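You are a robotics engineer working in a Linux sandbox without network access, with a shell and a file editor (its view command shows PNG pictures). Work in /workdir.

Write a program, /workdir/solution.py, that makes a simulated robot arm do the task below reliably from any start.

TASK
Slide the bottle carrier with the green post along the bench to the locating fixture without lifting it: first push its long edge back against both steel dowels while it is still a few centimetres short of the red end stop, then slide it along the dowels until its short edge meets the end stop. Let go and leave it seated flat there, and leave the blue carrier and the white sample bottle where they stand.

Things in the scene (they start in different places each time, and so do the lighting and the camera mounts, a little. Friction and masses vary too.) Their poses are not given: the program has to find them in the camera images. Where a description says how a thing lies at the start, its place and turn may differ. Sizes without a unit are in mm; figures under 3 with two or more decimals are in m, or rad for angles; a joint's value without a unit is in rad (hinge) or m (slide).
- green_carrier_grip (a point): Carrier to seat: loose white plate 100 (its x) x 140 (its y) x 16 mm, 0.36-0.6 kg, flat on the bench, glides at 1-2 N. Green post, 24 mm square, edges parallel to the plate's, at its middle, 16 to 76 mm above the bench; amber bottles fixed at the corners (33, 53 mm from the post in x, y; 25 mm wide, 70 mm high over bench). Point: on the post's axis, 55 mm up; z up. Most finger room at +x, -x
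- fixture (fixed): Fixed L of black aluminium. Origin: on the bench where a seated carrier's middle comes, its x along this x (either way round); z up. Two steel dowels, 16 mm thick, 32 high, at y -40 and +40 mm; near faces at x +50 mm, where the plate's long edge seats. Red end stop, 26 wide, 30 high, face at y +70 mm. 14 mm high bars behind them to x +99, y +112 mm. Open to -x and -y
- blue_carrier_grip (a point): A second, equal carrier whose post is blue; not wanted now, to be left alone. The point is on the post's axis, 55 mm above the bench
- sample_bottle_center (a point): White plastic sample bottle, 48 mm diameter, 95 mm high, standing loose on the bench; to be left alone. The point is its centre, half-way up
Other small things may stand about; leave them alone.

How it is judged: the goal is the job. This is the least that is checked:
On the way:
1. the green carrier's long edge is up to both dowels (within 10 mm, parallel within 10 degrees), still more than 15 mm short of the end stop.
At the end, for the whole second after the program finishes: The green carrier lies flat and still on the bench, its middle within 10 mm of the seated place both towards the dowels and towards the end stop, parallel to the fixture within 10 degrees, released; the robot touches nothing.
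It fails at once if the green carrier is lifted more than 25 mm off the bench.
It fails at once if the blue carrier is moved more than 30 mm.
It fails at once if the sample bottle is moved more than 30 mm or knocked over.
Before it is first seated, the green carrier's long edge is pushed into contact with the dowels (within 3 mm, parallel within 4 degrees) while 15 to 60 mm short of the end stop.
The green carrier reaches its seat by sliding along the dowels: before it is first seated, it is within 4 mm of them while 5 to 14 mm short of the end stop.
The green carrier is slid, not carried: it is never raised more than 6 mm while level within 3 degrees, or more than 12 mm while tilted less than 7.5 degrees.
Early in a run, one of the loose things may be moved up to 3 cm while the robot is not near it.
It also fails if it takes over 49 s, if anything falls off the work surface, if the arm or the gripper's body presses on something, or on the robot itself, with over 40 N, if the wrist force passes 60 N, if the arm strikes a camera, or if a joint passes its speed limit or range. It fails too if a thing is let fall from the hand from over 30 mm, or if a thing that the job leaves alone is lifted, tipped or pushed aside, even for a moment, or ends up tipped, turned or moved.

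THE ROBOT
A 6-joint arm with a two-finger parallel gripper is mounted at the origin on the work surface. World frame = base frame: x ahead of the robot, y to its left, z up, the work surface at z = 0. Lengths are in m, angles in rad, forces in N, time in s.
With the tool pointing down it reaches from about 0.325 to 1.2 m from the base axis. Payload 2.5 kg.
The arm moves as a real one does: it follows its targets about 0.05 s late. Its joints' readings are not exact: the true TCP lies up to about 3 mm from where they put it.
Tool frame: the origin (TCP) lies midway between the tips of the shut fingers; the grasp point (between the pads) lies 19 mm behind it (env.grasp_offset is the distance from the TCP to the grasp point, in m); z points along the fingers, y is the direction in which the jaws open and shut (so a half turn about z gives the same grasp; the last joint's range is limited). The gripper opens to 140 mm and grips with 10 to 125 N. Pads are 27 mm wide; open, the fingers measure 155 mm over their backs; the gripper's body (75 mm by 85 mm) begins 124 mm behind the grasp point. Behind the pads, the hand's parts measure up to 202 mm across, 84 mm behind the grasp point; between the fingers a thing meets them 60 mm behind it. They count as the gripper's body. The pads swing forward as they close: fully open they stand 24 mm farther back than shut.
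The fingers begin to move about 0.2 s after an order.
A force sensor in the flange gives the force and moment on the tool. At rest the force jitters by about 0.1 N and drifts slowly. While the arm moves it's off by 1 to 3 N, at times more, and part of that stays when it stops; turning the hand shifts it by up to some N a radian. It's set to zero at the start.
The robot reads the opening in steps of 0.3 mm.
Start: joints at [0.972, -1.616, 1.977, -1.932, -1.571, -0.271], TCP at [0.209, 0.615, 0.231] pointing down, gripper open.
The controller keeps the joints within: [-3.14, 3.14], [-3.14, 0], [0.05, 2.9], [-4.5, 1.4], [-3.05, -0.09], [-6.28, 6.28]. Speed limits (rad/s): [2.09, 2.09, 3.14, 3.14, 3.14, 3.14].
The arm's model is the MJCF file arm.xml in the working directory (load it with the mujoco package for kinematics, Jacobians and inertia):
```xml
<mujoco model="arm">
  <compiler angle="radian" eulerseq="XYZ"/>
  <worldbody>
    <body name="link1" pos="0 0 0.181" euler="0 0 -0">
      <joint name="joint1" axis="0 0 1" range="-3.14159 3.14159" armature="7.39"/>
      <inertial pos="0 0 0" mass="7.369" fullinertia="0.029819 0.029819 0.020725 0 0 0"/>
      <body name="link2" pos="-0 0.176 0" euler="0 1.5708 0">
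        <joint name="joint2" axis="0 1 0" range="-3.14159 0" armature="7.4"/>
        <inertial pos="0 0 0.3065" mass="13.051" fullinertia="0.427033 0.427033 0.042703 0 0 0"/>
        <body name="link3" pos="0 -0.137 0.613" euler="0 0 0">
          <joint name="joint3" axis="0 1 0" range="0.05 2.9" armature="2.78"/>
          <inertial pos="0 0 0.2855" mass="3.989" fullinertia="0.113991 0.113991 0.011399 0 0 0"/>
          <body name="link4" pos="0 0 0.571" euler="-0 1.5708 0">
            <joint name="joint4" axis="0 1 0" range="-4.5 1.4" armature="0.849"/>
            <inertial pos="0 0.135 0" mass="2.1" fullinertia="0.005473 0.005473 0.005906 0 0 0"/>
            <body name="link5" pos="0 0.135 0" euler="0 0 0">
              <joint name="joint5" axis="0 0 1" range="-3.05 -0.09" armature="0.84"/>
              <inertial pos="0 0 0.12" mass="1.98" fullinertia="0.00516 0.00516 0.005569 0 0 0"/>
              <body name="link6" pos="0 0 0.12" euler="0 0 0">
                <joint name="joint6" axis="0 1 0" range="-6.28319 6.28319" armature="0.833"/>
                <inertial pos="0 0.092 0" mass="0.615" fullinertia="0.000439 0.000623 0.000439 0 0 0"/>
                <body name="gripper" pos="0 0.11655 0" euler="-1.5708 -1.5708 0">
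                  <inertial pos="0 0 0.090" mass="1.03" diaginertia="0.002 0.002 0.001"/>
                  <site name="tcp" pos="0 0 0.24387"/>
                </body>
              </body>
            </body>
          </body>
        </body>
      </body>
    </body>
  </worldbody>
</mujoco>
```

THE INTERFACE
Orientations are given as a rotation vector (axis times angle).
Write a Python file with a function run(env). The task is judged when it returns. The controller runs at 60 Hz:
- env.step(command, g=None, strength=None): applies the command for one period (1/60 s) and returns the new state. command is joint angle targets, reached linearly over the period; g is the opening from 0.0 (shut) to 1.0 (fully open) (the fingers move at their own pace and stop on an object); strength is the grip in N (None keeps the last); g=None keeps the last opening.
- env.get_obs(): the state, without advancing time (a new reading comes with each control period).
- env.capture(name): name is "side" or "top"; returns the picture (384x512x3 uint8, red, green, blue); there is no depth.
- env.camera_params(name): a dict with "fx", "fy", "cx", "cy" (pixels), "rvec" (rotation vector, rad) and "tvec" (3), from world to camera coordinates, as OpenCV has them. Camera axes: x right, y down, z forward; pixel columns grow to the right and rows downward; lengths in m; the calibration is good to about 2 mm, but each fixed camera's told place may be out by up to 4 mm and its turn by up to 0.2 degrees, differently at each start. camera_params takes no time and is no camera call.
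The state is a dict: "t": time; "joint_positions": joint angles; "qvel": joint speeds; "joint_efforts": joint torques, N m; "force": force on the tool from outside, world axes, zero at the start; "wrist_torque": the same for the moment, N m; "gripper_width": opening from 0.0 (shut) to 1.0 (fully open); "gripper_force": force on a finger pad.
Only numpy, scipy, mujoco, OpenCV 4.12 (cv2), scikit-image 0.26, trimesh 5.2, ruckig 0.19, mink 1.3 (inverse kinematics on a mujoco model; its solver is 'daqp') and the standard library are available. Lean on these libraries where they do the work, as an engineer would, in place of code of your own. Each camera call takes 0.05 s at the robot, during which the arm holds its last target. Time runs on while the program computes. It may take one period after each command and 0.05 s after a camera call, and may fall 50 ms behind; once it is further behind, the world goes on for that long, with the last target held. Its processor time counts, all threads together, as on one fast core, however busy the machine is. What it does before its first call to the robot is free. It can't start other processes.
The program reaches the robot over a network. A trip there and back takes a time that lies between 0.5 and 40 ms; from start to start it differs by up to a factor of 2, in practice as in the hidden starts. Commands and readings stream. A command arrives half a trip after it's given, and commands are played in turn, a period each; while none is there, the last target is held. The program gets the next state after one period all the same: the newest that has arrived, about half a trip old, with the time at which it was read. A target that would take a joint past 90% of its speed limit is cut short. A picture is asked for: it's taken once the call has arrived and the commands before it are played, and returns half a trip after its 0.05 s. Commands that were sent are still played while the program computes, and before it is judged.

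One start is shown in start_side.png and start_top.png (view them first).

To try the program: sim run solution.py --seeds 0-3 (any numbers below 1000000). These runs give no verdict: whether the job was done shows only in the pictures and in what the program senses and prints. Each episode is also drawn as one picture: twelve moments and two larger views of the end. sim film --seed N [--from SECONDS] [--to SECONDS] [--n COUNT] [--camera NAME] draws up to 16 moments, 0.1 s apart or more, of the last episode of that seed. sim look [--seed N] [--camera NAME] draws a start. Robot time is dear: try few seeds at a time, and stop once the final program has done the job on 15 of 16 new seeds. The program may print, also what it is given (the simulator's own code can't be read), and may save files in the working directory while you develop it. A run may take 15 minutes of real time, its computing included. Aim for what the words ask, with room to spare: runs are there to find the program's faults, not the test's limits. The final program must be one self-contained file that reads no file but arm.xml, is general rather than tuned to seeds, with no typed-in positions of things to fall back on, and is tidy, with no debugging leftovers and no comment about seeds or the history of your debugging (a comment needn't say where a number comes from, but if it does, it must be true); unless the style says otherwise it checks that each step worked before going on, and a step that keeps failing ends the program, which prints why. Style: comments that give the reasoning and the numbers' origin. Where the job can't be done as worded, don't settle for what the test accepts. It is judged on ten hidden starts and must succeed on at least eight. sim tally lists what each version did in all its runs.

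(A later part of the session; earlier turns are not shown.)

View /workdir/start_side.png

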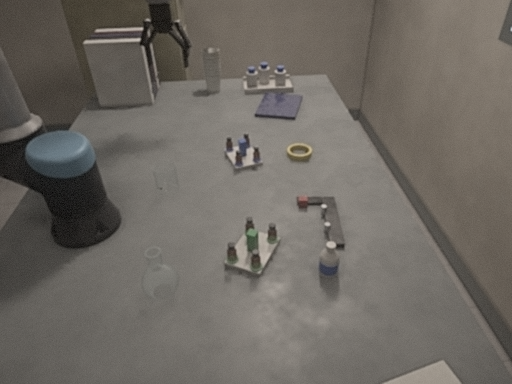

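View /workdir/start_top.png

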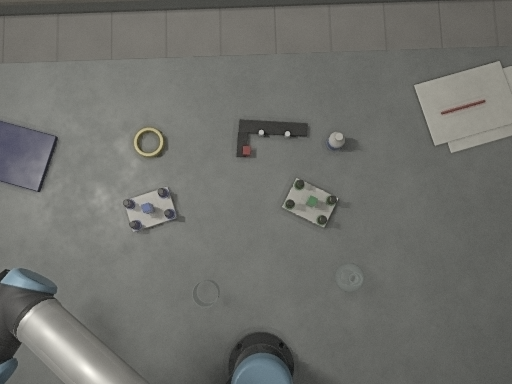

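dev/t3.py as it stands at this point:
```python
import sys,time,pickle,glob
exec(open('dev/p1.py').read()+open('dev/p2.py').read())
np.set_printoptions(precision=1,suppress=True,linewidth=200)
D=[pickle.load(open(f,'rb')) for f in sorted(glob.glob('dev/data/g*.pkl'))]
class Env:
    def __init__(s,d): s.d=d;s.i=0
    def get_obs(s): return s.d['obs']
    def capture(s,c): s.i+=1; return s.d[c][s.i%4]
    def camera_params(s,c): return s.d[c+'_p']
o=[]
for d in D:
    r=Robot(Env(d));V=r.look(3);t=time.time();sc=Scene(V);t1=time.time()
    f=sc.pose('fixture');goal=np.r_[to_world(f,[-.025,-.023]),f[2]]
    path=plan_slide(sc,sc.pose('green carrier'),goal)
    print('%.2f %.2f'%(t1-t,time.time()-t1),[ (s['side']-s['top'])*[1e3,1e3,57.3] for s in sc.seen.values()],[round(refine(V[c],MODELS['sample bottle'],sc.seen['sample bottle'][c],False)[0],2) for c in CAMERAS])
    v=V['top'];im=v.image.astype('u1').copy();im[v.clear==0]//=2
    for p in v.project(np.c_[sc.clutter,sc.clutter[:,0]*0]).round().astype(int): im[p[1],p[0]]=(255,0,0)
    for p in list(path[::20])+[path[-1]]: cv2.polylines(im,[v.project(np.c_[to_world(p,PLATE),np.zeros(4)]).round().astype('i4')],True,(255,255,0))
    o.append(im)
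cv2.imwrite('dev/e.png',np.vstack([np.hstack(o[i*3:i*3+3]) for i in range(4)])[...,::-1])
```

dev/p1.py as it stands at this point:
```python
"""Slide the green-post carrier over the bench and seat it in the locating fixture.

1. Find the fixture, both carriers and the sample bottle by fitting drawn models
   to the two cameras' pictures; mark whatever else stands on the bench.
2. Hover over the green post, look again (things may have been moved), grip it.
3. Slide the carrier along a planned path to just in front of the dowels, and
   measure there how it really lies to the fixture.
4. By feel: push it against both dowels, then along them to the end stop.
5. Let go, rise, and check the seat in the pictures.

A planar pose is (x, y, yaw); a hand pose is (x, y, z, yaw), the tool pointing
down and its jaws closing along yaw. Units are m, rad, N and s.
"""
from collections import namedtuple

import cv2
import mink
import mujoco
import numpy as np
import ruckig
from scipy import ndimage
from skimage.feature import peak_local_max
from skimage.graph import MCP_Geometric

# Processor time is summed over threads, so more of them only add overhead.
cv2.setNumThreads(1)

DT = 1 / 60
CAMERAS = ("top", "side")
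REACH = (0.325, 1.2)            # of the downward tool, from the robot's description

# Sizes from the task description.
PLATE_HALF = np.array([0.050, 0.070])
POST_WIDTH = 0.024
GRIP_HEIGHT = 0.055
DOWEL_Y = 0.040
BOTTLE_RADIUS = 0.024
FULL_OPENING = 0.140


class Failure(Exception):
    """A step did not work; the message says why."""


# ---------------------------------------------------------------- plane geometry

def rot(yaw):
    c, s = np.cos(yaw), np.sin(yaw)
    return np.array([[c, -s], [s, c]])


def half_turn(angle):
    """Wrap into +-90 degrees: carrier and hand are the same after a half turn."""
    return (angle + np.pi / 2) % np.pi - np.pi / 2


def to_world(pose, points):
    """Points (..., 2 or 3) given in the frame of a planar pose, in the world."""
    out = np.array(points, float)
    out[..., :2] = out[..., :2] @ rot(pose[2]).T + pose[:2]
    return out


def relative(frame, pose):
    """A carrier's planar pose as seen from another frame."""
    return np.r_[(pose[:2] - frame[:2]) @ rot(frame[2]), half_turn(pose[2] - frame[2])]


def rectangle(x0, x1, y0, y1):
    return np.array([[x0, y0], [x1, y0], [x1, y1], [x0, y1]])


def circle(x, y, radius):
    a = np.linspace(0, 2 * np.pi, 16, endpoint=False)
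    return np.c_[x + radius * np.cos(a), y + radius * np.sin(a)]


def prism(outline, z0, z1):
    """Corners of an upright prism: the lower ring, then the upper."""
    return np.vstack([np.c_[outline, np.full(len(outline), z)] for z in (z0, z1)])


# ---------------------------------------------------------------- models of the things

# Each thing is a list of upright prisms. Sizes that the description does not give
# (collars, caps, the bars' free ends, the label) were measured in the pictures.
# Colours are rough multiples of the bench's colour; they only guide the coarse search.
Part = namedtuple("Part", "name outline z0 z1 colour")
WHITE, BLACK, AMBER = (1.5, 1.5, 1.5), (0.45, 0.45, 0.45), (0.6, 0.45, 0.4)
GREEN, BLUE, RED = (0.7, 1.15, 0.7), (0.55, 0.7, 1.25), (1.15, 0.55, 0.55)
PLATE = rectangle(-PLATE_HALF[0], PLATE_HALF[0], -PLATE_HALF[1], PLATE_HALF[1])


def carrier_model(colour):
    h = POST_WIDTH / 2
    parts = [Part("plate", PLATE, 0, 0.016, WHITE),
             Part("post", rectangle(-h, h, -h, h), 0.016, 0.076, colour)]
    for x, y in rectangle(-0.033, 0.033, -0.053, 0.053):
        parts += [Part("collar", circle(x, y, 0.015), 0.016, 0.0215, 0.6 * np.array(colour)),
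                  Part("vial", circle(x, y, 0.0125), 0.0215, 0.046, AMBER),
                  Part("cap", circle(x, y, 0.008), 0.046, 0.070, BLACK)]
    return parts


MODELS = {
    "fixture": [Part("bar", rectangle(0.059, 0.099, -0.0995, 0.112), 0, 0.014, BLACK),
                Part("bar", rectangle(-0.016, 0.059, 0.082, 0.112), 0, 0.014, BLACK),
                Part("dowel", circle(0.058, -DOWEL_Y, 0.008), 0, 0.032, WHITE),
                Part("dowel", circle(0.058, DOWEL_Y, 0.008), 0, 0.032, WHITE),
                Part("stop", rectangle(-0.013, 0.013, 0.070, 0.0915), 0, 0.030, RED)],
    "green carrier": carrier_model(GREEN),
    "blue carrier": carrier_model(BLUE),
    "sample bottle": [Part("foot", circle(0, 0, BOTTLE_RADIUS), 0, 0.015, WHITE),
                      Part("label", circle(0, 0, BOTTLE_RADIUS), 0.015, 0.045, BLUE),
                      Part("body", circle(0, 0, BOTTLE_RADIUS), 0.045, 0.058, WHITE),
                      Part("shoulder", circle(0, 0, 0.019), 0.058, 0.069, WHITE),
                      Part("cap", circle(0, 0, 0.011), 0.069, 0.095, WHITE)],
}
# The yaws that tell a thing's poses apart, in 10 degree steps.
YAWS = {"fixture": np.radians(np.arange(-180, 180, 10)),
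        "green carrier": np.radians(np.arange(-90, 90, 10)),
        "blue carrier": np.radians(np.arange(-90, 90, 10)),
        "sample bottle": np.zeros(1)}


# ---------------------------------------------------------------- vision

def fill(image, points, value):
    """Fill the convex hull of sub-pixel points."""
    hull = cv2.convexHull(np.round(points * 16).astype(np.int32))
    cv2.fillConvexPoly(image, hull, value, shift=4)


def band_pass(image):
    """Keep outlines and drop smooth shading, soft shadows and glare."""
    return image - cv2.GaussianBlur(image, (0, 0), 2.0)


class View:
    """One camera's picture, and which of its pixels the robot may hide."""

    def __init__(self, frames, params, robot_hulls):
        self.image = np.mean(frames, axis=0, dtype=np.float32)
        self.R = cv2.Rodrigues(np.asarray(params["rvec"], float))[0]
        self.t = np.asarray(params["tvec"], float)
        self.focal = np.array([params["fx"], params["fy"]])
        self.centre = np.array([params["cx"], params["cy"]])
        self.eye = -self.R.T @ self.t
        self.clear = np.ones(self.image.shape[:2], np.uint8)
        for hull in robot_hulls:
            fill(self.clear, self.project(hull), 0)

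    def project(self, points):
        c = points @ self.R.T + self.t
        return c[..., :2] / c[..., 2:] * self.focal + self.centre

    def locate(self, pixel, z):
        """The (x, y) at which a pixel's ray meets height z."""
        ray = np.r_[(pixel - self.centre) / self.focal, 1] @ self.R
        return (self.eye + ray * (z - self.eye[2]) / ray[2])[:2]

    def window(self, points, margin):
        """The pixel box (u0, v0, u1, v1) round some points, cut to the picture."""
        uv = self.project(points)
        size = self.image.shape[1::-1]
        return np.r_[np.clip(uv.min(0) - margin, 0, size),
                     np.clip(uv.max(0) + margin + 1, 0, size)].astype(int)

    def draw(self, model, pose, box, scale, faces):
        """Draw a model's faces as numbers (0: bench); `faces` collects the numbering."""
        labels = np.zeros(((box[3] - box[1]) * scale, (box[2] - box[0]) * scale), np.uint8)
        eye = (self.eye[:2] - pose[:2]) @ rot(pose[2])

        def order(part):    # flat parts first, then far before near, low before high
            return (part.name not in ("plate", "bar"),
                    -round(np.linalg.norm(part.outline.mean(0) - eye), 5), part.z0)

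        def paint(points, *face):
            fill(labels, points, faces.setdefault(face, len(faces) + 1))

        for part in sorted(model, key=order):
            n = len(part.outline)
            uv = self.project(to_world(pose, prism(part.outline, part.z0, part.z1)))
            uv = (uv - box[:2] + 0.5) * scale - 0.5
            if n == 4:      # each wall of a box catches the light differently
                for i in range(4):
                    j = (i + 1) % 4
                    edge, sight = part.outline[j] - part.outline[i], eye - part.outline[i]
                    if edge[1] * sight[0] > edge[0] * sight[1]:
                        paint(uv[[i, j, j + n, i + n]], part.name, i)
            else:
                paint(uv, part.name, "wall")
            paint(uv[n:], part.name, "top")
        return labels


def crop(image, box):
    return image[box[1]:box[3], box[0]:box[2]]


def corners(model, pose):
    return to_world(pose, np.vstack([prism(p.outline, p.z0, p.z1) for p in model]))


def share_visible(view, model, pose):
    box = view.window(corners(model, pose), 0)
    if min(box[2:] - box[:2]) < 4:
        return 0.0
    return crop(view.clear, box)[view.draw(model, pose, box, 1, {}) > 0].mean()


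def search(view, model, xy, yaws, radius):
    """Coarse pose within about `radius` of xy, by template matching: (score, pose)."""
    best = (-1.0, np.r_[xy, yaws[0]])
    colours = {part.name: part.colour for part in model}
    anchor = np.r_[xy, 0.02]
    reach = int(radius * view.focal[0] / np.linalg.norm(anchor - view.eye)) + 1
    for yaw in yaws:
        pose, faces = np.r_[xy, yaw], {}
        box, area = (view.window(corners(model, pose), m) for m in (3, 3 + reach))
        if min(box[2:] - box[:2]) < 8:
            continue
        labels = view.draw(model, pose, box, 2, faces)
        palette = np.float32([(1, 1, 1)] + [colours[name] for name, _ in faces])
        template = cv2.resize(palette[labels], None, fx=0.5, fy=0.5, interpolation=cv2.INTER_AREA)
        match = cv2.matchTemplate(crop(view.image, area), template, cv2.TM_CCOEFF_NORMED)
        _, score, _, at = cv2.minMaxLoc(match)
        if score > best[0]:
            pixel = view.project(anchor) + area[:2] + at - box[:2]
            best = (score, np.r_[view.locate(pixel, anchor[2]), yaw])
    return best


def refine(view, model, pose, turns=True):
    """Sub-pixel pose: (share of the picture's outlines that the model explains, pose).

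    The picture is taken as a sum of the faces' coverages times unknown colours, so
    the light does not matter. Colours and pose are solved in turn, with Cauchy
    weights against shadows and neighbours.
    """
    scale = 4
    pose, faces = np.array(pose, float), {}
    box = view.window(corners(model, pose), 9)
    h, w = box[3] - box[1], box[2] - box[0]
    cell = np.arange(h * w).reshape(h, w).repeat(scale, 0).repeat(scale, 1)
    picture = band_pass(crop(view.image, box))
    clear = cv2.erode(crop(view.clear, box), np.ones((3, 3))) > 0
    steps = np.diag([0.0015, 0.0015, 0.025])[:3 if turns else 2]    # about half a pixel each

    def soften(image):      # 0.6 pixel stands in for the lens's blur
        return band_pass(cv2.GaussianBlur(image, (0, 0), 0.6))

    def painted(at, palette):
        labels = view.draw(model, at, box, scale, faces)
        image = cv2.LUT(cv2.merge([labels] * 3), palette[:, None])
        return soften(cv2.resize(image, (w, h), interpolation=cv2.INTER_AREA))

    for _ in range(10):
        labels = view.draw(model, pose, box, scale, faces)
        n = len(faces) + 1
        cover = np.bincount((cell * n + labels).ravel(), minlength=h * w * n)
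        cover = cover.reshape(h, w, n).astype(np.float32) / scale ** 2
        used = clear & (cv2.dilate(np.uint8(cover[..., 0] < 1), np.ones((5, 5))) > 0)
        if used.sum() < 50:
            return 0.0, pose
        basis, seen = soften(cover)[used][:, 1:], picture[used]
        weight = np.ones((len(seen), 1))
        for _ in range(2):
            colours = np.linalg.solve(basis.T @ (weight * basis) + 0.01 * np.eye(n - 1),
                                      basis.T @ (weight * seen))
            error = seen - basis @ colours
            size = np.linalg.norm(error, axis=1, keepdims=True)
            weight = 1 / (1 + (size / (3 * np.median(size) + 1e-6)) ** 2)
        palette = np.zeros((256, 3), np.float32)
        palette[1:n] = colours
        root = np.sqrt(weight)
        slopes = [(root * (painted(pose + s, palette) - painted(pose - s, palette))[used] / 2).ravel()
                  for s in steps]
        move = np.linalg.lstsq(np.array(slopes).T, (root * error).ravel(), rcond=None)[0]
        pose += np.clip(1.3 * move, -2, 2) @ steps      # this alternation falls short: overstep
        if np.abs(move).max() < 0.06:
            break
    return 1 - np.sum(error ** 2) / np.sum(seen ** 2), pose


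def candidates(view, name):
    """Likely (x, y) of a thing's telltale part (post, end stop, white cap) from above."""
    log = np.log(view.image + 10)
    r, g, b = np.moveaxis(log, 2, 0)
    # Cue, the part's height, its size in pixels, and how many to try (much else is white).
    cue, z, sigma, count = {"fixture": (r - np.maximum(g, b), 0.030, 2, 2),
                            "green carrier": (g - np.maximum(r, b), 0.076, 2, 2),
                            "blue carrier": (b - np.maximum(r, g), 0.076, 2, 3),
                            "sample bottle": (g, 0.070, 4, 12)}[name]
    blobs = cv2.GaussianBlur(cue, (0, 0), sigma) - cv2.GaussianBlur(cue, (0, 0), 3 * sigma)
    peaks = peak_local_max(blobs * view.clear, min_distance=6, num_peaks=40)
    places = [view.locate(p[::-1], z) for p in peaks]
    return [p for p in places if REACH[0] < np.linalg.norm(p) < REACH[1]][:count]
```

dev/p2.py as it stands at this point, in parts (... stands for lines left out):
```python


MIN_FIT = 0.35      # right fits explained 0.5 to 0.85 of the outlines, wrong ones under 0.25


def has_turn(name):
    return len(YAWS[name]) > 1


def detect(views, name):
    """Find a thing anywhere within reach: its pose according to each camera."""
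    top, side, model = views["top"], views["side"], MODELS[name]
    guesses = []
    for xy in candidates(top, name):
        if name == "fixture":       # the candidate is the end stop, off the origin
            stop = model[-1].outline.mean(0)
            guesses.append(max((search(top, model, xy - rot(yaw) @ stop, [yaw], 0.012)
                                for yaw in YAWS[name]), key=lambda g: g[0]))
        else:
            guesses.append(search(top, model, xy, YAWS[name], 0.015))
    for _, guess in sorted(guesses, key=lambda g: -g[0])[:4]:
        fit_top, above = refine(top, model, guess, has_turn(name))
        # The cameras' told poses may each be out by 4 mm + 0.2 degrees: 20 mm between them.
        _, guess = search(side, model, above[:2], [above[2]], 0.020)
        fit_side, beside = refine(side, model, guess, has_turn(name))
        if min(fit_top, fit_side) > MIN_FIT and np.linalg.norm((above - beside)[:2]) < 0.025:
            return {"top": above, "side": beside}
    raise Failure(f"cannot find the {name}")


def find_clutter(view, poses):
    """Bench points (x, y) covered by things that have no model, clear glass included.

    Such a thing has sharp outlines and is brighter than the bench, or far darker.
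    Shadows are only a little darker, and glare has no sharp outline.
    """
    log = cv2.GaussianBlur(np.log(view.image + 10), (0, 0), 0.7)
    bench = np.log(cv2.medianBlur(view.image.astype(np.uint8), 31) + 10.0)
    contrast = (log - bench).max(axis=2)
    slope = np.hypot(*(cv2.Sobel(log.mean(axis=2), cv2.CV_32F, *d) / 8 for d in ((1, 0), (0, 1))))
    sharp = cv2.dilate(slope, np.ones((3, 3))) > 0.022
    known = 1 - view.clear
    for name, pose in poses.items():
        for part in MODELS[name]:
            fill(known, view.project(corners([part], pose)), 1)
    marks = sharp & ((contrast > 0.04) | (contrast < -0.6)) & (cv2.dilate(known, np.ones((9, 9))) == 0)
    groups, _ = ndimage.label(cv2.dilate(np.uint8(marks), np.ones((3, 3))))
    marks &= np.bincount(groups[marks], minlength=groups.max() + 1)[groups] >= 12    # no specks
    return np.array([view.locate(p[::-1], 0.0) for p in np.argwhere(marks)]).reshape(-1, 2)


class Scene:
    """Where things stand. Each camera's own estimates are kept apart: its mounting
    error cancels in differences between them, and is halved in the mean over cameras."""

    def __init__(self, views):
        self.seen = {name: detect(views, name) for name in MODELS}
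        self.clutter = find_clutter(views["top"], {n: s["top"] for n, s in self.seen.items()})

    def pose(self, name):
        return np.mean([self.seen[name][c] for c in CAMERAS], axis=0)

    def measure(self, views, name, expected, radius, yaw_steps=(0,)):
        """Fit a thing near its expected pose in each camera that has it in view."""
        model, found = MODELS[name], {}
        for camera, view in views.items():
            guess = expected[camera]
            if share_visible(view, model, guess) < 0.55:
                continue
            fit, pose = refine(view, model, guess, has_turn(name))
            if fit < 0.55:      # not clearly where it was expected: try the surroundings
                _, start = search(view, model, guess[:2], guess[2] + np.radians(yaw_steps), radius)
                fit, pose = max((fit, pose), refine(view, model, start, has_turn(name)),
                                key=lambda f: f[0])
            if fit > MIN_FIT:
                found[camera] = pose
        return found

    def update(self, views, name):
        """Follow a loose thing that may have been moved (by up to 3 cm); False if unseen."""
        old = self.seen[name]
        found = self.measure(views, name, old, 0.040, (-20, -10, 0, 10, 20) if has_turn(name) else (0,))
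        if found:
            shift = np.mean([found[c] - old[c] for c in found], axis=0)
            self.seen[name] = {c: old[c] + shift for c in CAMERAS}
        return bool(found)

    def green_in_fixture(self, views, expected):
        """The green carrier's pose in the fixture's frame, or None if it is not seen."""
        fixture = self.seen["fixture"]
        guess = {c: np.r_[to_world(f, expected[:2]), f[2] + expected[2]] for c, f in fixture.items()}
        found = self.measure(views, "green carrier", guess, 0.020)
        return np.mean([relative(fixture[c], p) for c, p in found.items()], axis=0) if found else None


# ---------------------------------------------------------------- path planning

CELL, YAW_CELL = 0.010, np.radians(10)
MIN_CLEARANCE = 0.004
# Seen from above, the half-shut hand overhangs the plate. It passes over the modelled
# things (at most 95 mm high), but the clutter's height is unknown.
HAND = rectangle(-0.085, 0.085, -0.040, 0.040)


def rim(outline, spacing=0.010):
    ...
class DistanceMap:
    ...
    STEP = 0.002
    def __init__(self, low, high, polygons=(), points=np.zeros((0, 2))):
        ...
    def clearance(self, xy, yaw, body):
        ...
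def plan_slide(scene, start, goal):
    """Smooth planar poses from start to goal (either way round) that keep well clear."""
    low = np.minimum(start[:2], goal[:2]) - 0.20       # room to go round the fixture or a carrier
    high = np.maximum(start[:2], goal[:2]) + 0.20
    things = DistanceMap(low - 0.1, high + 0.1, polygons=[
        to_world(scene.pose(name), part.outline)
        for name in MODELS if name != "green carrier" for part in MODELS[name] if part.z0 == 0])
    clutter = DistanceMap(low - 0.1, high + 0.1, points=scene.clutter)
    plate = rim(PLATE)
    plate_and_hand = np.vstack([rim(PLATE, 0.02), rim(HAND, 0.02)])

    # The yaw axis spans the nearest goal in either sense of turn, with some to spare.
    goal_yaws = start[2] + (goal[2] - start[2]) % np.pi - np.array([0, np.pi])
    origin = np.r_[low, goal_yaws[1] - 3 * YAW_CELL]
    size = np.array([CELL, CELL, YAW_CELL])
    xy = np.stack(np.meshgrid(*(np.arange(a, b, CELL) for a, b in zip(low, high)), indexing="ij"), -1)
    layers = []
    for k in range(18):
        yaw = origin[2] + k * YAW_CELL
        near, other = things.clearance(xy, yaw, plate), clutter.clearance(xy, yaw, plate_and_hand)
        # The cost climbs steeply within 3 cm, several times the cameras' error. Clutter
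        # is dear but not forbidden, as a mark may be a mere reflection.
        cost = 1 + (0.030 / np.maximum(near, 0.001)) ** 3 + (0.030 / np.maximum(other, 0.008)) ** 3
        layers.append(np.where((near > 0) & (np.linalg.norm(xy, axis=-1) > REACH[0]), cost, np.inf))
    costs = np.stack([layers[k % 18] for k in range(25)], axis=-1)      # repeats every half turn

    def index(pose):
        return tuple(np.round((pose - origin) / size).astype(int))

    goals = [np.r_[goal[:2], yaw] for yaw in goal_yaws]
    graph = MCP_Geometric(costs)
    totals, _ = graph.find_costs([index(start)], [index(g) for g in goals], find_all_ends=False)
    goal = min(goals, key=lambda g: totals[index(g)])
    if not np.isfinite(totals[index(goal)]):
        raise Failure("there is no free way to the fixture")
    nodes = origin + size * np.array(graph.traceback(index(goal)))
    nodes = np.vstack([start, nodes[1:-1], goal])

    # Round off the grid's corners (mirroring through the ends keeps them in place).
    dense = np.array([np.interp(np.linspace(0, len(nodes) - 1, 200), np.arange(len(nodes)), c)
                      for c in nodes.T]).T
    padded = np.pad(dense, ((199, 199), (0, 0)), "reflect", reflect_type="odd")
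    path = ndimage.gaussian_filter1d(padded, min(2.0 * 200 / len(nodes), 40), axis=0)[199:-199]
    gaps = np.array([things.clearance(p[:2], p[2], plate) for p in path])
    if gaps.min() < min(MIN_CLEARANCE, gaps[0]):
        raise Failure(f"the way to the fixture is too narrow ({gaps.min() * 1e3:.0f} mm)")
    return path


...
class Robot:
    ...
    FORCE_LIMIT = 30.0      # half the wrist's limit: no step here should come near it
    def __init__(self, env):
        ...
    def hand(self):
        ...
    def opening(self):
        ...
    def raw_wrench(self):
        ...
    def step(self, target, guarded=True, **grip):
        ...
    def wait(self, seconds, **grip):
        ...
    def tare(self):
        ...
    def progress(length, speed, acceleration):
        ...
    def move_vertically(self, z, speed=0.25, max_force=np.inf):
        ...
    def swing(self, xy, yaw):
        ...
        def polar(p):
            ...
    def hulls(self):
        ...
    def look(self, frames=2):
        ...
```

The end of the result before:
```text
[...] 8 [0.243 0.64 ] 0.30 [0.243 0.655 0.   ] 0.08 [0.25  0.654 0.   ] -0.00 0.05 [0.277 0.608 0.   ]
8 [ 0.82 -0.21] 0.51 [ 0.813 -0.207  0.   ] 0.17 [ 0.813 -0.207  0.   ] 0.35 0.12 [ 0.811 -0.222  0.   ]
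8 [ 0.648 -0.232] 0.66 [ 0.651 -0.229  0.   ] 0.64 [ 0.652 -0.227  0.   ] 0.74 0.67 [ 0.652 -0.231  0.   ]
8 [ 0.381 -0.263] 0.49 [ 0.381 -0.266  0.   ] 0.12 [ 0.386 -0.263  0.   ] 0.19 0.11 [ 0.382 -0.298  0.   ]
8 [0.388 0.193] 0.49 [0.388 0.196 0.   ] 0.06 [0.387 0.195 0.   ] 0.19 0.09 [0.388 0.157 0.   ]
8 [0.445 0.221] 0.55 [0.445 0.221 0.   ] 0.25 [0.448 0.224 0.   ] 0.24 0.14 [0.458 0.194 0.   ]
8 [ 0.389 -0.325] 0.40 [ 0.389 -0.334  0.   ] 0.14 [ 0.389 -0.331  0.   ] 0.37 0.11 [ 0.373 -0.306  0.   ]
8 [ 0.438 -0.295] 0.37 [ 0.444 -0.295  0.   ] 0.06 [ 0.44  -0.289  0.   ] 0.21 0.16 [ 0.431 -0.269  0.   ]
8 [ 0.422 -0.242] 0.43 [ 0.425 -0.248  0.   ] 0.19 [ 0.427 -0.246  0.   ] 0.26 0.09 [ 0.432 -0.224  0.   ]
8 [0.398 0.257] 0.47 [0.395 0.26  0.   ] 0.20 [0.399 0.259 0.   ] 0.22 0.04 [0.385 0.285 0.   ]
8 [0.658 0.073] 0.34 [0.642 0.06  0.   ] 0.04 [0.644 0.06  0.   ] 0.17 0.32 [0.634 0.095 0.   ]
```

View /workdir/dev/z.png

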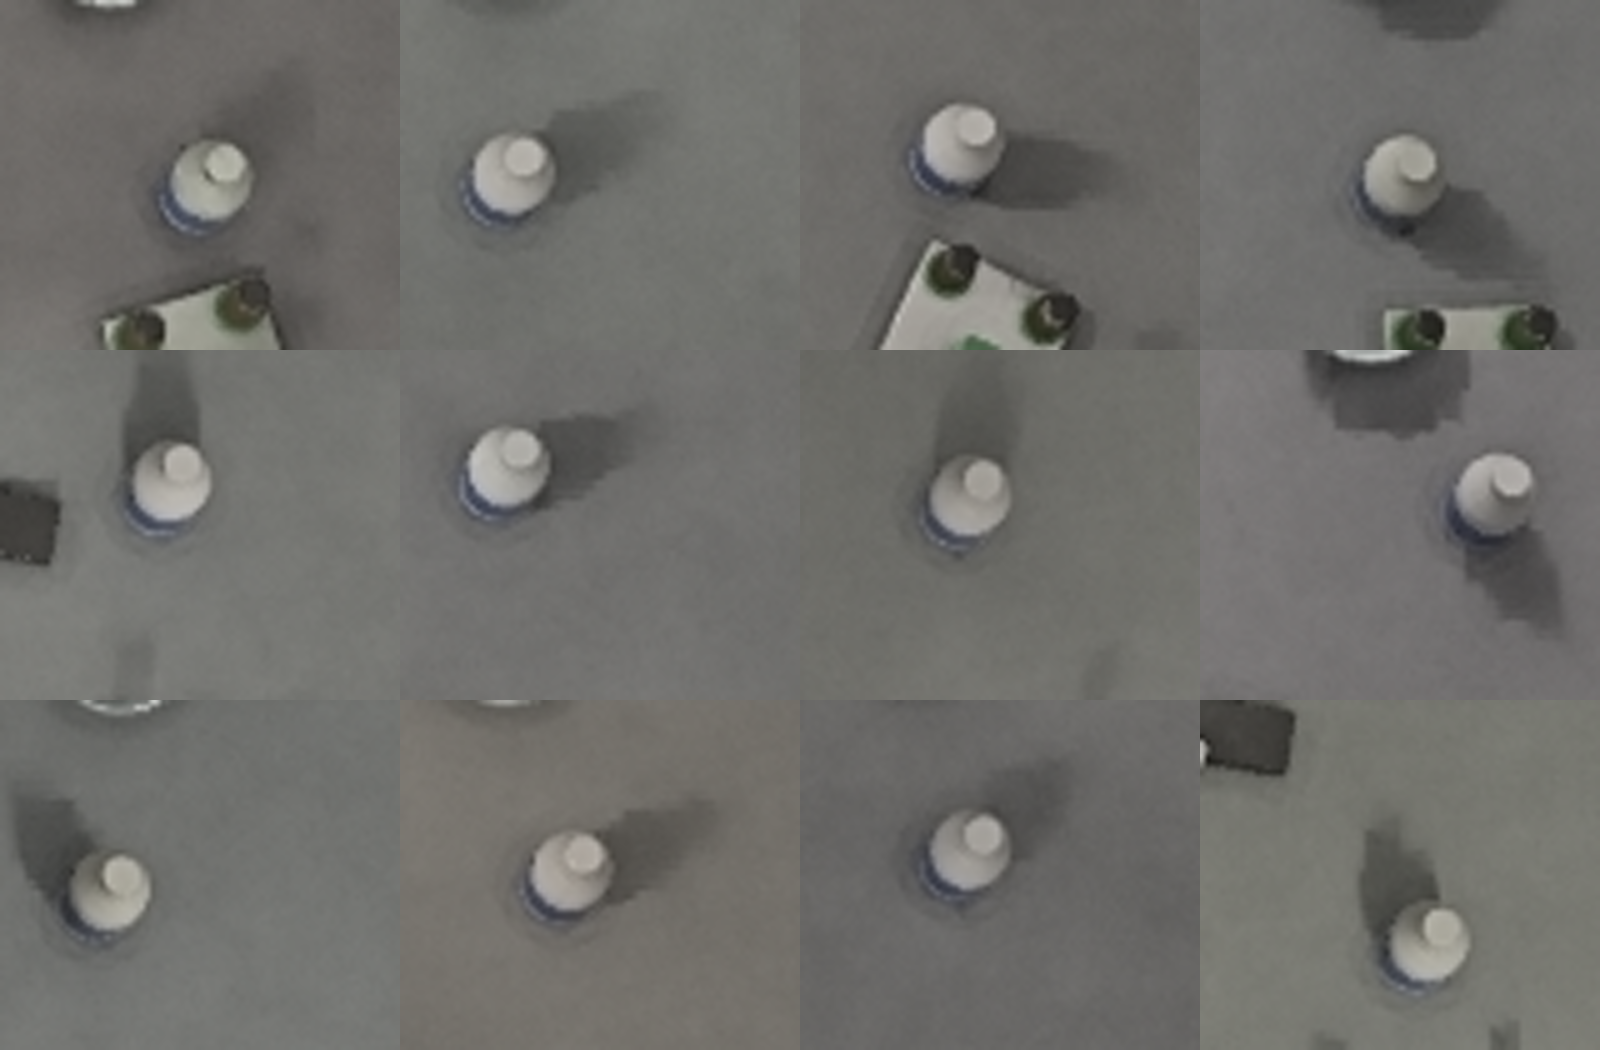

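```bash
cd /workdir; python3 - <<'E'
s=open('dev/p1.py').read()
s=s.replace('''        palette = np.float32([(1, 1, 1)] + [colours[name] for name, _ in faces])
''','''        # The light comes from above, so walls are darker than tops.
        palette = np.float32([(1, 1, 1)] + [np.multiply(colours[name], 1 if face == "top" else 0.65)
                                            for name, face in faces])
''')
open('dev/p1.py','w').write(s)
s=open('dev/p2.py').read()
a=s.index('def detect(');b=s.index('def find_clutter')
s=s[:a]+'''def track(view, name, guess, radius, yaw_steps=(0,)):
    """A thing's pose near a guess, or None if it is hidden or does not fit there."""
    model = MODELS[name]
    if share_visible(view, model, guess) < 0.55:
        return None
    fit, pose = refine(view, model, guess, has_turn(name))
    if fit < GOOD_FIT:
        _, start = search(view, model, guess[:2], guess[2] + np.radians(yaw_steps), radius)
        fit, pose = max((fit, pose), refine(view, model, start, has_turn(name)), key=lambda f: f[0])
    return pose if fit > MIN_FIT else None


def detect(views, name):
    """Find a thing anywhere within reach: its pose according to each camera."""
    top, model = views["top"], MODELS[name]
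    guesses = []
    for xy in candidates(top, name):
        if name == "fixture":       # the candidate is the end stop, off the origin
            stop = model[-1].outline.mean(0)
            guesses.append(max((search(top, model, xy - rot(yaw) @ stop, [yaw], 0.012)
                                for yaw in YAWS[name]), key=lambda g: g[0]))
        else:
            guesses.append(search(top, model, xy, YAWS[name], 0.015))
    for _, guess in sorted(guesses, key=lambda g: -g[0]):
        fit, above = refine(top, model, guess, has_turn(name))
        # Each camera's told pose may be out by 4 mm and 0.2 degrees: about 20 mm between the two.
        beside = track(views["side"], name, above, 0.020) if fit > MIN_FIT else None
        if beside is not None and np.linalg.norm((above - beside)[:2]) < 0.025:
            return {"top": above, "side": beside}
    raise Failure(f"cannot find the {name}")


'''+s[b:]
s=s.replace("MIN_FIT = 0.35      # right fits explained 0.5 to 0.85 of the outlines, wrong ones under 0.25","# In sample pictures right fits explained 0.55 to 0.85 of the outlines, wrong ones up to 0.35.\nMIN_FIT, GOOD_FIT = 0.42, 0.65")
a=s.index('    def measure(');b=s.index('# ---------------------------------------------------------------- path')
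s=s[:a]+'''    def update(self, views, name):
        """Follow a loose thing that may have been moved (by up to 3 cm); False if unseen."""
        old = self.seen[name]
        turns = (-20, -10, 0, 10, 20) if has_turn(name) else (0,)
        found = {c: track(views[c], name, old[c], 0.036, turns) for c in CAMERAS}
        shifts = [pose - old[c] for c, pose in found.items() if pose is not None]
        if shifts:
            self.seen[name] = {c: old[c] + np.mean(shifts, axis=0) for c in CAMERAS}
        return bool(shifts)

    def green_in_fixture(self, views, expected):
        """The green carrier's pose in the fixture's frame, or None if it is not seen."""
        found = []
        for camera, fixture in self.seen["fixture"].items():
            pose = track(views[camera], "green carrier", compose(fixture, expected), 0.020)
            if pose is not None:
                found.append(relative(fixture, pose))
        return np.mean(found, axis=0) if found else None


'''+s[b:]
open('dev/p2.py','w').write(s)
s=open('dev/p1.py').read()
s=s.replace('''def relative(''','''def compose(frame, pose):
    """A planar pose given in another's frame, in the world."""
    return np.r_[to_world(frame, pose[:2]), frame[2] + pose[2]]


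def relative(''')
open('dev/p1.py','w').write(s)
E
cat >> dev/t3.py <<'E'
rng=np.random.default_rng(0);bad=0;N=0
for d in D:
    r=Robot(Env(d));V=r.look(2);sc=Scene(V)
    for n in list(MODELS)[1:]:
        for c in CAMERAS:
            for k in range(6):
                a=rng.uniform(0,6.3);m=rng.uniform(.005,.031);p=sc.seen[n][c]
                g=p+[m*np.cos(a),m*np.sin(a),rng.uniform(-.3,.3)*has_turn(n)]
                q=track(V[c],n,g,.036,(-20,-10,0,10,20) if has_turn(n) else (0,));N+=1
                if q is None or np.abs((q-p)*[1e3,1e3,57.3]).max()>1.5: bad+=1;print(n,c,(g-p)*[1e3,1e3,57.3],None if q is None else (q-p)*[1e3,1e3,57.3])
print(bad,N)
E
OMP_NUM_THREADS=1 python3 dev/t3.py
```

View /workdir/dev/e.png

```text
0.70 0.15 [array([  3.1, -12. ,  -0.1]), array([  4.6, -13.7,  -0.1]), array([  5.4, -15.9,  -0.3]), array([  3.3, -12.4,   0. ])] [np.float64(0.71), np.float64(0.67)]
0.57 0.14 [array([-5. , -1.8,  0.2]), array([-4.1, -3.6,  0. ]), array([-4.4, -4.7, -0.1]), array([-4. , -3.6,  0. ])] [np.float64(0.75), np.float64(0.69)]
0.54 0.17 [array([-3.7,  3.2, -0.1]), array([-2.4,  0.9,  0.3]), array([-3.5, -0.9,  0. ]), array([-2.7,  2.1,  0. ])] [np.float64(0.71), np.float64(0.76)]
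0.56 0.15 [array([ 0.1, -2.1,  0. ]), array([0.1, 0.2, 0.2]), array([ 0.6, -6.3, -0.2]), array([ 0.2, -0.9,  0. ])] [np.float64(0.59), np.float64(0.69)]
0.61 0.14 [array([0.3, 0.7, 0.4]), array([ 2.7, -2.8,  0.1]), array([-0.4, -2.5,  0.1]), array([ 3.8, -1. ,  0. ])] [np.float64(0.71), np.float64(0.46)]
0.56 0.14 [array([0.6, 1.5, 0.3]), array([-0.4,  0.6,  0.6]), array([ 1.2, -1.7,  0.2]), array([ 3.3, -0.9,  0. ])] [np.float64(0.72), np.float64(0.7)]
0.62 0.12 [array([1.9, 5.4, 0.2]), array([ 3.6,  1.6, -0.1]), array([ 1.8,  3. , -0.1]), array([2.1, 3.7, 0. ])] [np.float64(0.7), np.float64(0.69)]
0.60 0.15 [array([-2.9,  2.9,  0.2]), array([-2.3,  1. ,  0.1]), array([-3.1, -0.2, -0. ]), array([-1.9,  3. ,  0. ])] [np.float64(0.67), np.float64(0.63)]
0.73 0.19 [array([-3.5, -4.5,  0.2]), array([-1. , -7.2,  0.3]), array([-0.2, -5.7, -0. ]), array([-0.4, -4.4,  0. ])] [np.float64(0.64), np.float64(0.67)]
0.67 0.15 [array([-9.4,  0.5,  0.2]), array([-10.2,  -0.7,  -0. ]), array([-6.7, -2. ,  0.5]), array([-7.8, -0.7,  0. ])] [np.float64(0.77), np.float64(0.68)]
0.62 0.18 [array([-0.7,  7.5,  0.4]), array([-0.6,  3.4, -0. ]), array([-2.1,  7.1,  0.1]), array([2.2, 3.5, 0. ])] [np.float64(0.73), np.float64(0.73)]
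0.58 0.21 [array([5.3, 3.8, 0.1]), array([5.6, 2.3, 0.2]), array([5.4, 1.1, 0. ]), array([6.9, 1.2, 0. ])] [np.float64(0.66), np.float64(0.55)]
sample bottle top [16.2 -5.1  0. ] [-2.5  2.3  0. ]
sample bottle top [-20.8  12.2   0. ] [-2.2  2.   0. ]
sample bottle top [-8.8 -4.8  0. ] [-1.7  1.4  0. ]
sample bottle top [-7.2 -1.1  0. ] [-1.7  1.4  0. ]
blue carrier side [-14.   -5.5   4.3] [-0.1  6.7 -0.1]
blue carrier side [-20.   -6.1   3.8] [-0.1  2.7 -0.1]
blue carrier side [ 21.2 -20.5  -8.2] [-0.1  6.7 -0.1]
sample bottle top [-23.4   9.1   0. ] [ 1.9 -0.8  0. ]
sample bottle top [ 0.1 -9.3  0. ] [ 2.4 -1.8  0. ]
blue carrier side [ 7.1 15.7 16.9] [-0.2  3.1 -0.4]
blue carrier side [-23.   15.3  -2.1] [-0.2  3.  -0.4]
blue carrier side [ 15.  -13.2  -2.6] [-0.2  2.9 -0.4]
blue carrier side [-0.5 26.4  5. ] [-0.2 11.  -0.5]
blue carrier side [  1.9   8.2 -12.9] [-0.1  1.9 -0.3]
sample bottle top [ -7.9 -18.7   0. ] [-1.8  1.5  0. ]
sample bottle top [-7.6  2.2  0. ] [-2.1  1.9  0. ]
sample bottle top [  7.6 -14.4   0. ] [-1.6  1.4  0. ]
sample bottle top [-14.   -4.4   0. ] [ 1.6 -1.2  0. ]
sample bottle top [9.2 1.  0. ] [ 2.4 -1.8  0. ]
19 432
```

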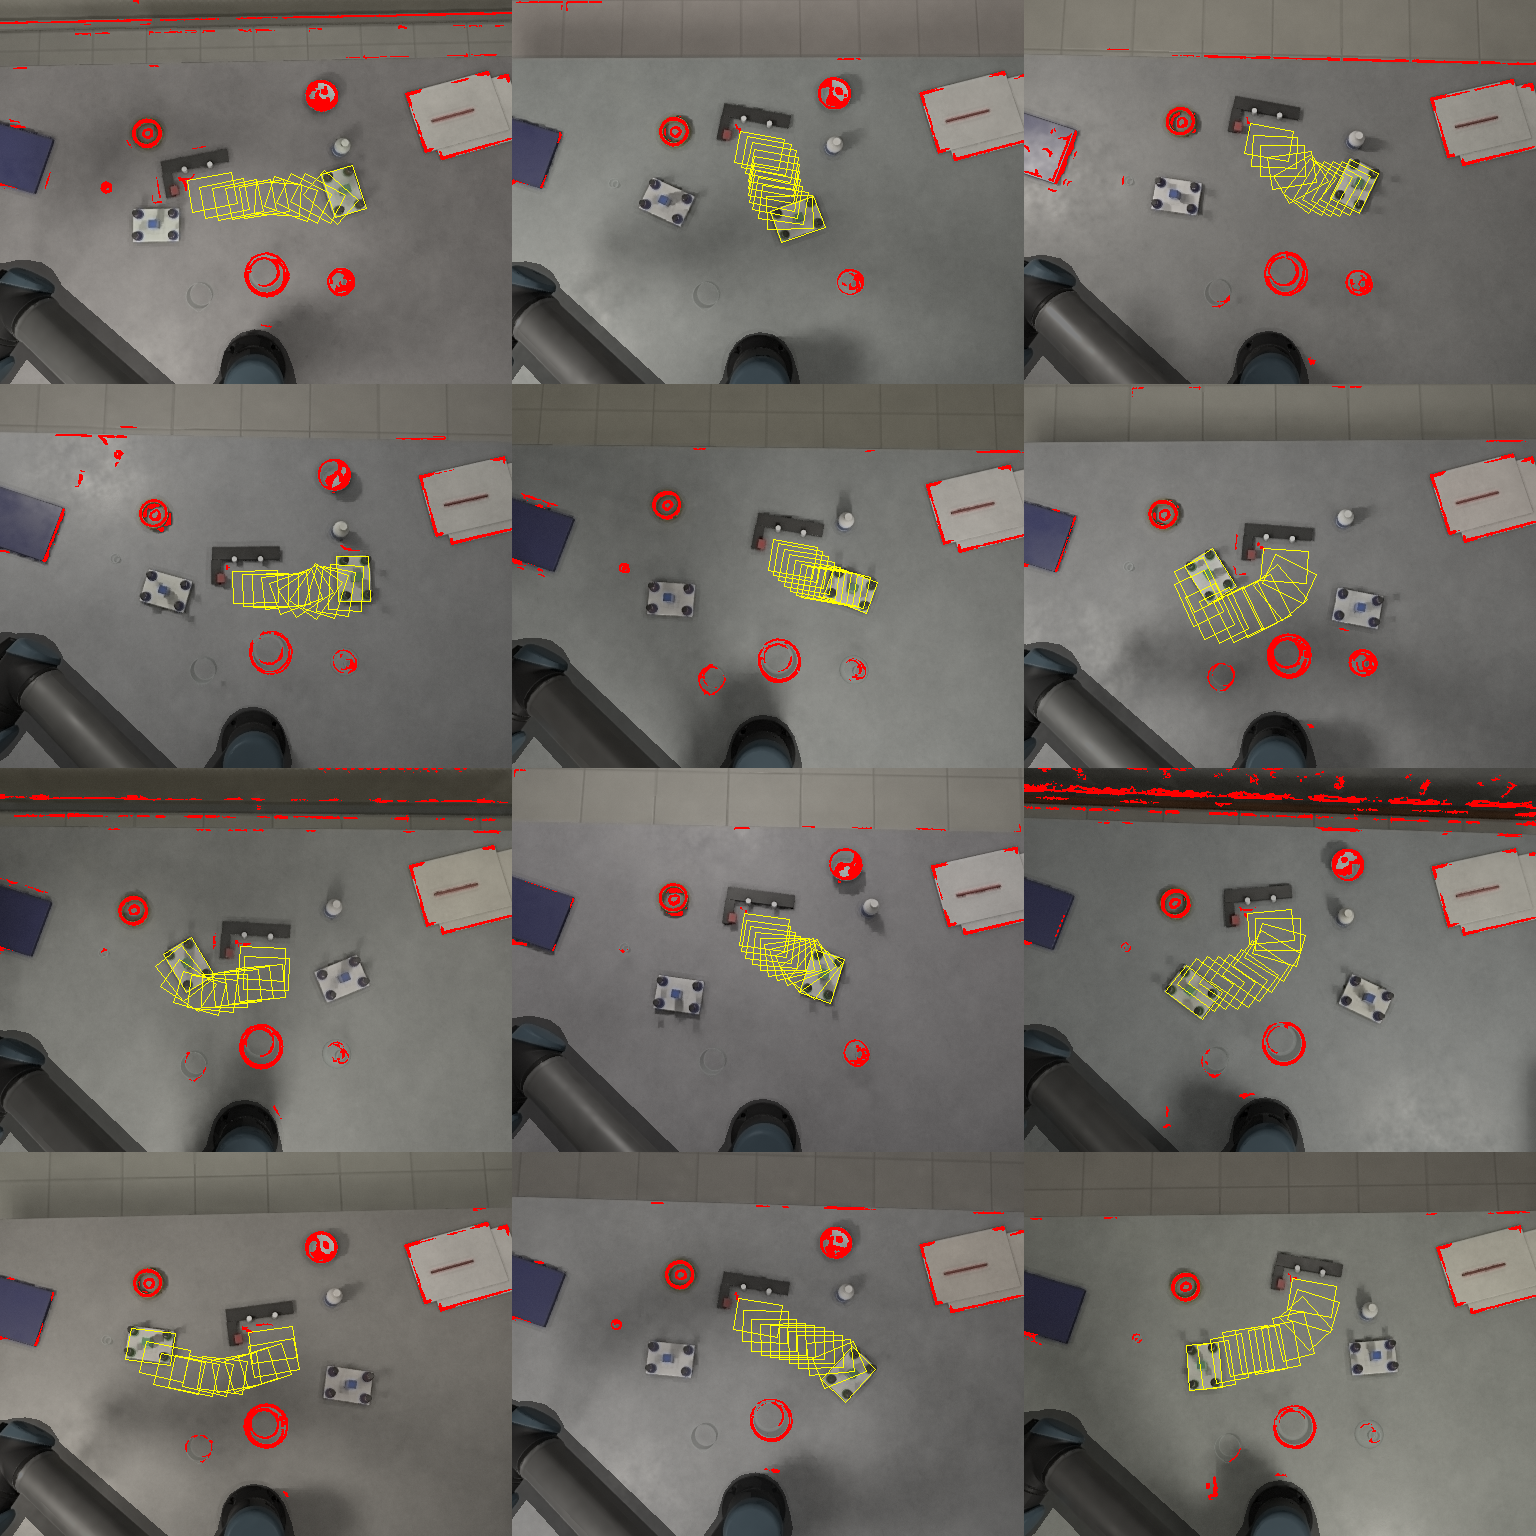

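```bash
cd /workdir; python3 - <<'E'
s=open('dev/p1.py').read()
a=s.index('        weight = np.ones((len(seen), 1))');b=s.index('    return 1 - np.sum(error')
s=s[:a]+'''        weight = np.ones((len(seen), 1))
        for _ in range(2):
            root = np.sqrt(weight)
            solver = np.linalg.solve(basis.T @ (weight * basis) + 0.01 * np.eye(n - 1), (weight * basis).T)
            colours = solver @ seen
            error = seen - basis @ colours
            size = np.linalg.norm(error, axis=1, keepdims=True)
            weight = 1 / (1 + (size / (3 * np.median(size) + 1e-6)) ** 2)
        palette = np.zeros((256, 3), np.float32)
        palette[1:n] = colours
        slopes = [(painted(pose + s, palette) - painted(pose - s, palette))[used] / 2 for s in steps]
        # Only what a change of colours could not mimic says anything about the pose.
        slopes = np.array([(root * (s - basis @ (solver @ s))).ravel() for s in slopes])
        move = np.linalg.lstsq(slopes.T, (root * error).ravel(), rcond=None)[0]
        pose += np.clip(move, -2, 2) @ steps
        if np.abs(move).max() < 0.05:
            break
'''+s[b:]
s=s.replace("Colours and pose are solved in turn, with Cauchy\n    weights against shadows and neighbours.","Gauss-Newton on the pose with the colours eliminated,\n    and Cauchy weights against shadows and neighbours.")
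s=s.replace("    for _ in range(10):\n        labels","    for _ in range(12):\n        labels")
open('dev/p1.py','w').write(s)
s=open('dev/p2.py').read()
a=s.index('    log = cv2.GaussianBlur(np.log');b=s.index('    groups, _ =')
s=s[:a]+'''    known = 1 - view.clear
    for name, pose in poses.items():
        for part in MODELS[name]:
            fill(known, view.project(corners([part], pose)), 1)
    known = cv2.dilate(known, np.ones((9, 9))) > 0
    # The bench's local colour: a median, with the known things painted out first.
    picture = view.image.astype(np.uint8)
    bench = cv2.medianBlur(np.where(known[..., None], cv2.medianBlur(picture, 101), picture), 31)
    log = cv2.GaussianBlur(np.log(view.image + 10), (0, 0), 0.7)
    contrast = (log - np.log(bench + 10.0)).max(axis=2)
    slope = np.hypot(*(cv2.Sobel(log.mean(axis=2), cv2.CV_32F, *d) / 8 for d in ((1, 0), (0, 1))))
    # Thresholds set on sample pictures, just above the bench's own mottling.
    sharp = cv2.dilate(slope, np.ones((3, 3))) > 0.017
    marks = sharp & ((contrast > 0.03) | (contrast < -0.6)) & ~known
'''+s[b:]
s=s.replace('''    fit, pose = refine(view, model, guess, has_turn(name))
    if fit < GOOD_FIT:
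        _, start = search(view, model, guess[:2], guess[2] + np.radians(yaw_steps), radius)
        fit, pose = max((fit, pose), refine(view, model, start, has_turn(name)), key=lambda f: f[0])
''','''    _, match = search(view, model, guess[:2], guess[2] + np.radians(yaw_steps), radius)
    fit, pose = max((refine(view, model, start, has_turn(name)) for start in (guess, match)),
                    key=lambda f: f[0])
''').replace("MIN_FIT, GOOD_FIT = 0.42, 0.65","MIN_FIT = 0.40").replace("explained 0.55 to","explained 0.45 to")
s=s.replace("(0.030 / np.maximum(other, 0.008))","(0.035 / np.maximum(other, 0.008))")
open('dev/p2.py','w').write(s)
E
OMP_NUM_THREADS=1 python3 dev/t3.py
```

View /workdir/dev/e.png

```text
0.90 0.18 [array([  3.3, -12.1,  -0.1]), array([  4.5, -13.9,  -0.2]), array([  5.4, -15.9,  -0.3]), array([  3.2, -12.4,   0. ])] [np.float64(0.72), np.float64(0.67)]
0.89 0.16 [array([-5. , -1.8,  0.1]), array([-3.6, -4. , -0.1]), array([-4.4, -4.7, -0.1]), array([-2.7, -4.7,  0. ])] [np.float64(0.73), np.float64(0.69)]
0.82 0.20 [array([-3.8,  3.2, -0.1]), array([-2.5,  0.8,  0.2]), array([-3.5, -0.8,  0. ]), array([-2.7,  2.1,  0. ])] [np.float64(0.71), np.float64(0.76)]
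0.87 0.15 [array([ 0.2, -2.2,  0.1]), array([0.1, 0.2, 0.2]), array([ 0.6, -6.3, -0.2]), array([ 0.1, -0.8,  0. ])] [np.float64(0.59), np.float64(0.69)]
0.83 0.16 [array([0.3, 0.8, 0.4]), array([ 2.8, -3. ,  0.1]), array([-0.4, -2.6,  0.1]), array([ 4.1, -1.3,  0. ])] [np.float64(0.7), np.float64(0.47)]
0.81 0.14 [array([0.5, 1.5, 0.3]), array([-0.4,  0.8,  0.7]), array([ 1.2, -1.7,  0.2]), array([ 3.2, -0.8,  0. ])] [np.float64(0.72), np.float64(0.7)]
0.92 0.12 [array([2. , 5.4, 0.2]), array([3.9, 1.8, 0.2]), array([ 1.8,  3.1, -0.1]), array([1.3, 4.4, 0. ])] [np.float64(0.74), np.float64(0.69)]
0.81 0.16 [array([-2.8,  2.8,  0.2]), array([-2.3,  1.1,  0.1]), array([-3.2,  1.9, -0.4]), array([-1.9,  3. ,  0. ])] [np.float64(0.67), np.float64(0.63)]
0.92 0.20 [array([-3.5, -4.5,  0.2]), array([-0.7, -6.5,  0.2]), array([-0.1, -6. ,  0.1]), array([ 0.2, -4.7,  0. ])] [np.float64(0.64), np.float64(0.67)]
0.83 0.16 [array([-9.5,  0.5,  0.1]), array([-10.1,  -0.7,   0. ]), array([-6.7, -2.1,  0.5]), array([-8. , -0.5,  0. ])] [np.float64(0.78), np.float64(0.68)]
0.80 0.20 [array([-0.6,  7.5,  0.4]), array([-0.5,  3.3, -0.1]), array([-2. ,  7.1,  0.1]), array([2.3, 3.5, 0. ])] [np.float64(0.74), np.float64(0.73)]
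0.76 0.23 [array([5.3, 3.8, 0.1]), array([5.6, 2.3, 0.2]), array([5.3, 1.4, 0. ]), array([7. , 1.1, 0. ])] [np.float64(0.67), np.float64(0.55)]
sample bottle top [16.2 -5.1  0. ] [-2.4  2.2  0. ]
sample bottle top [-20.8  12.2   0. ] [-2.2  1.9  0. ]
sample bottle top [-7.2 -1.1  0. ] [ 1.6 -1.3  0. ]
blue carrier side [-14.   -5.5   4.3] [-0.1  3.1 -0.1]
blue carrier side [ 21.2 -20.5  -8.2] [-0.1  5.  -0.1]
sample bottle top [-23.4   9.1   0. ] [ 1.9 -0.9  0. ]
sample bottle top [11.8 11.   0. ] [ 2.2 -1.5  0. ]
sample bottle top [14.9 14.8  0. ] [-2.5  1.7  0. ]
sample bottle top [ -2.1 -19.6   0. ] [-2.5  1.8  0. ]
blue carrier side [14.6  1.5 -5.7] [-0.  -1.5  0.2]
blue carrier side [-0.5 26.4  5. ] [ 0.1 -2.2  0.3]
blue carrier side [  1.9   8.2 -12.9] [ 0.  -1.7  0.2]
sample bottle top [9.2 1.  0. ] [ 2.3 -1.7  0. ]
13 432
```

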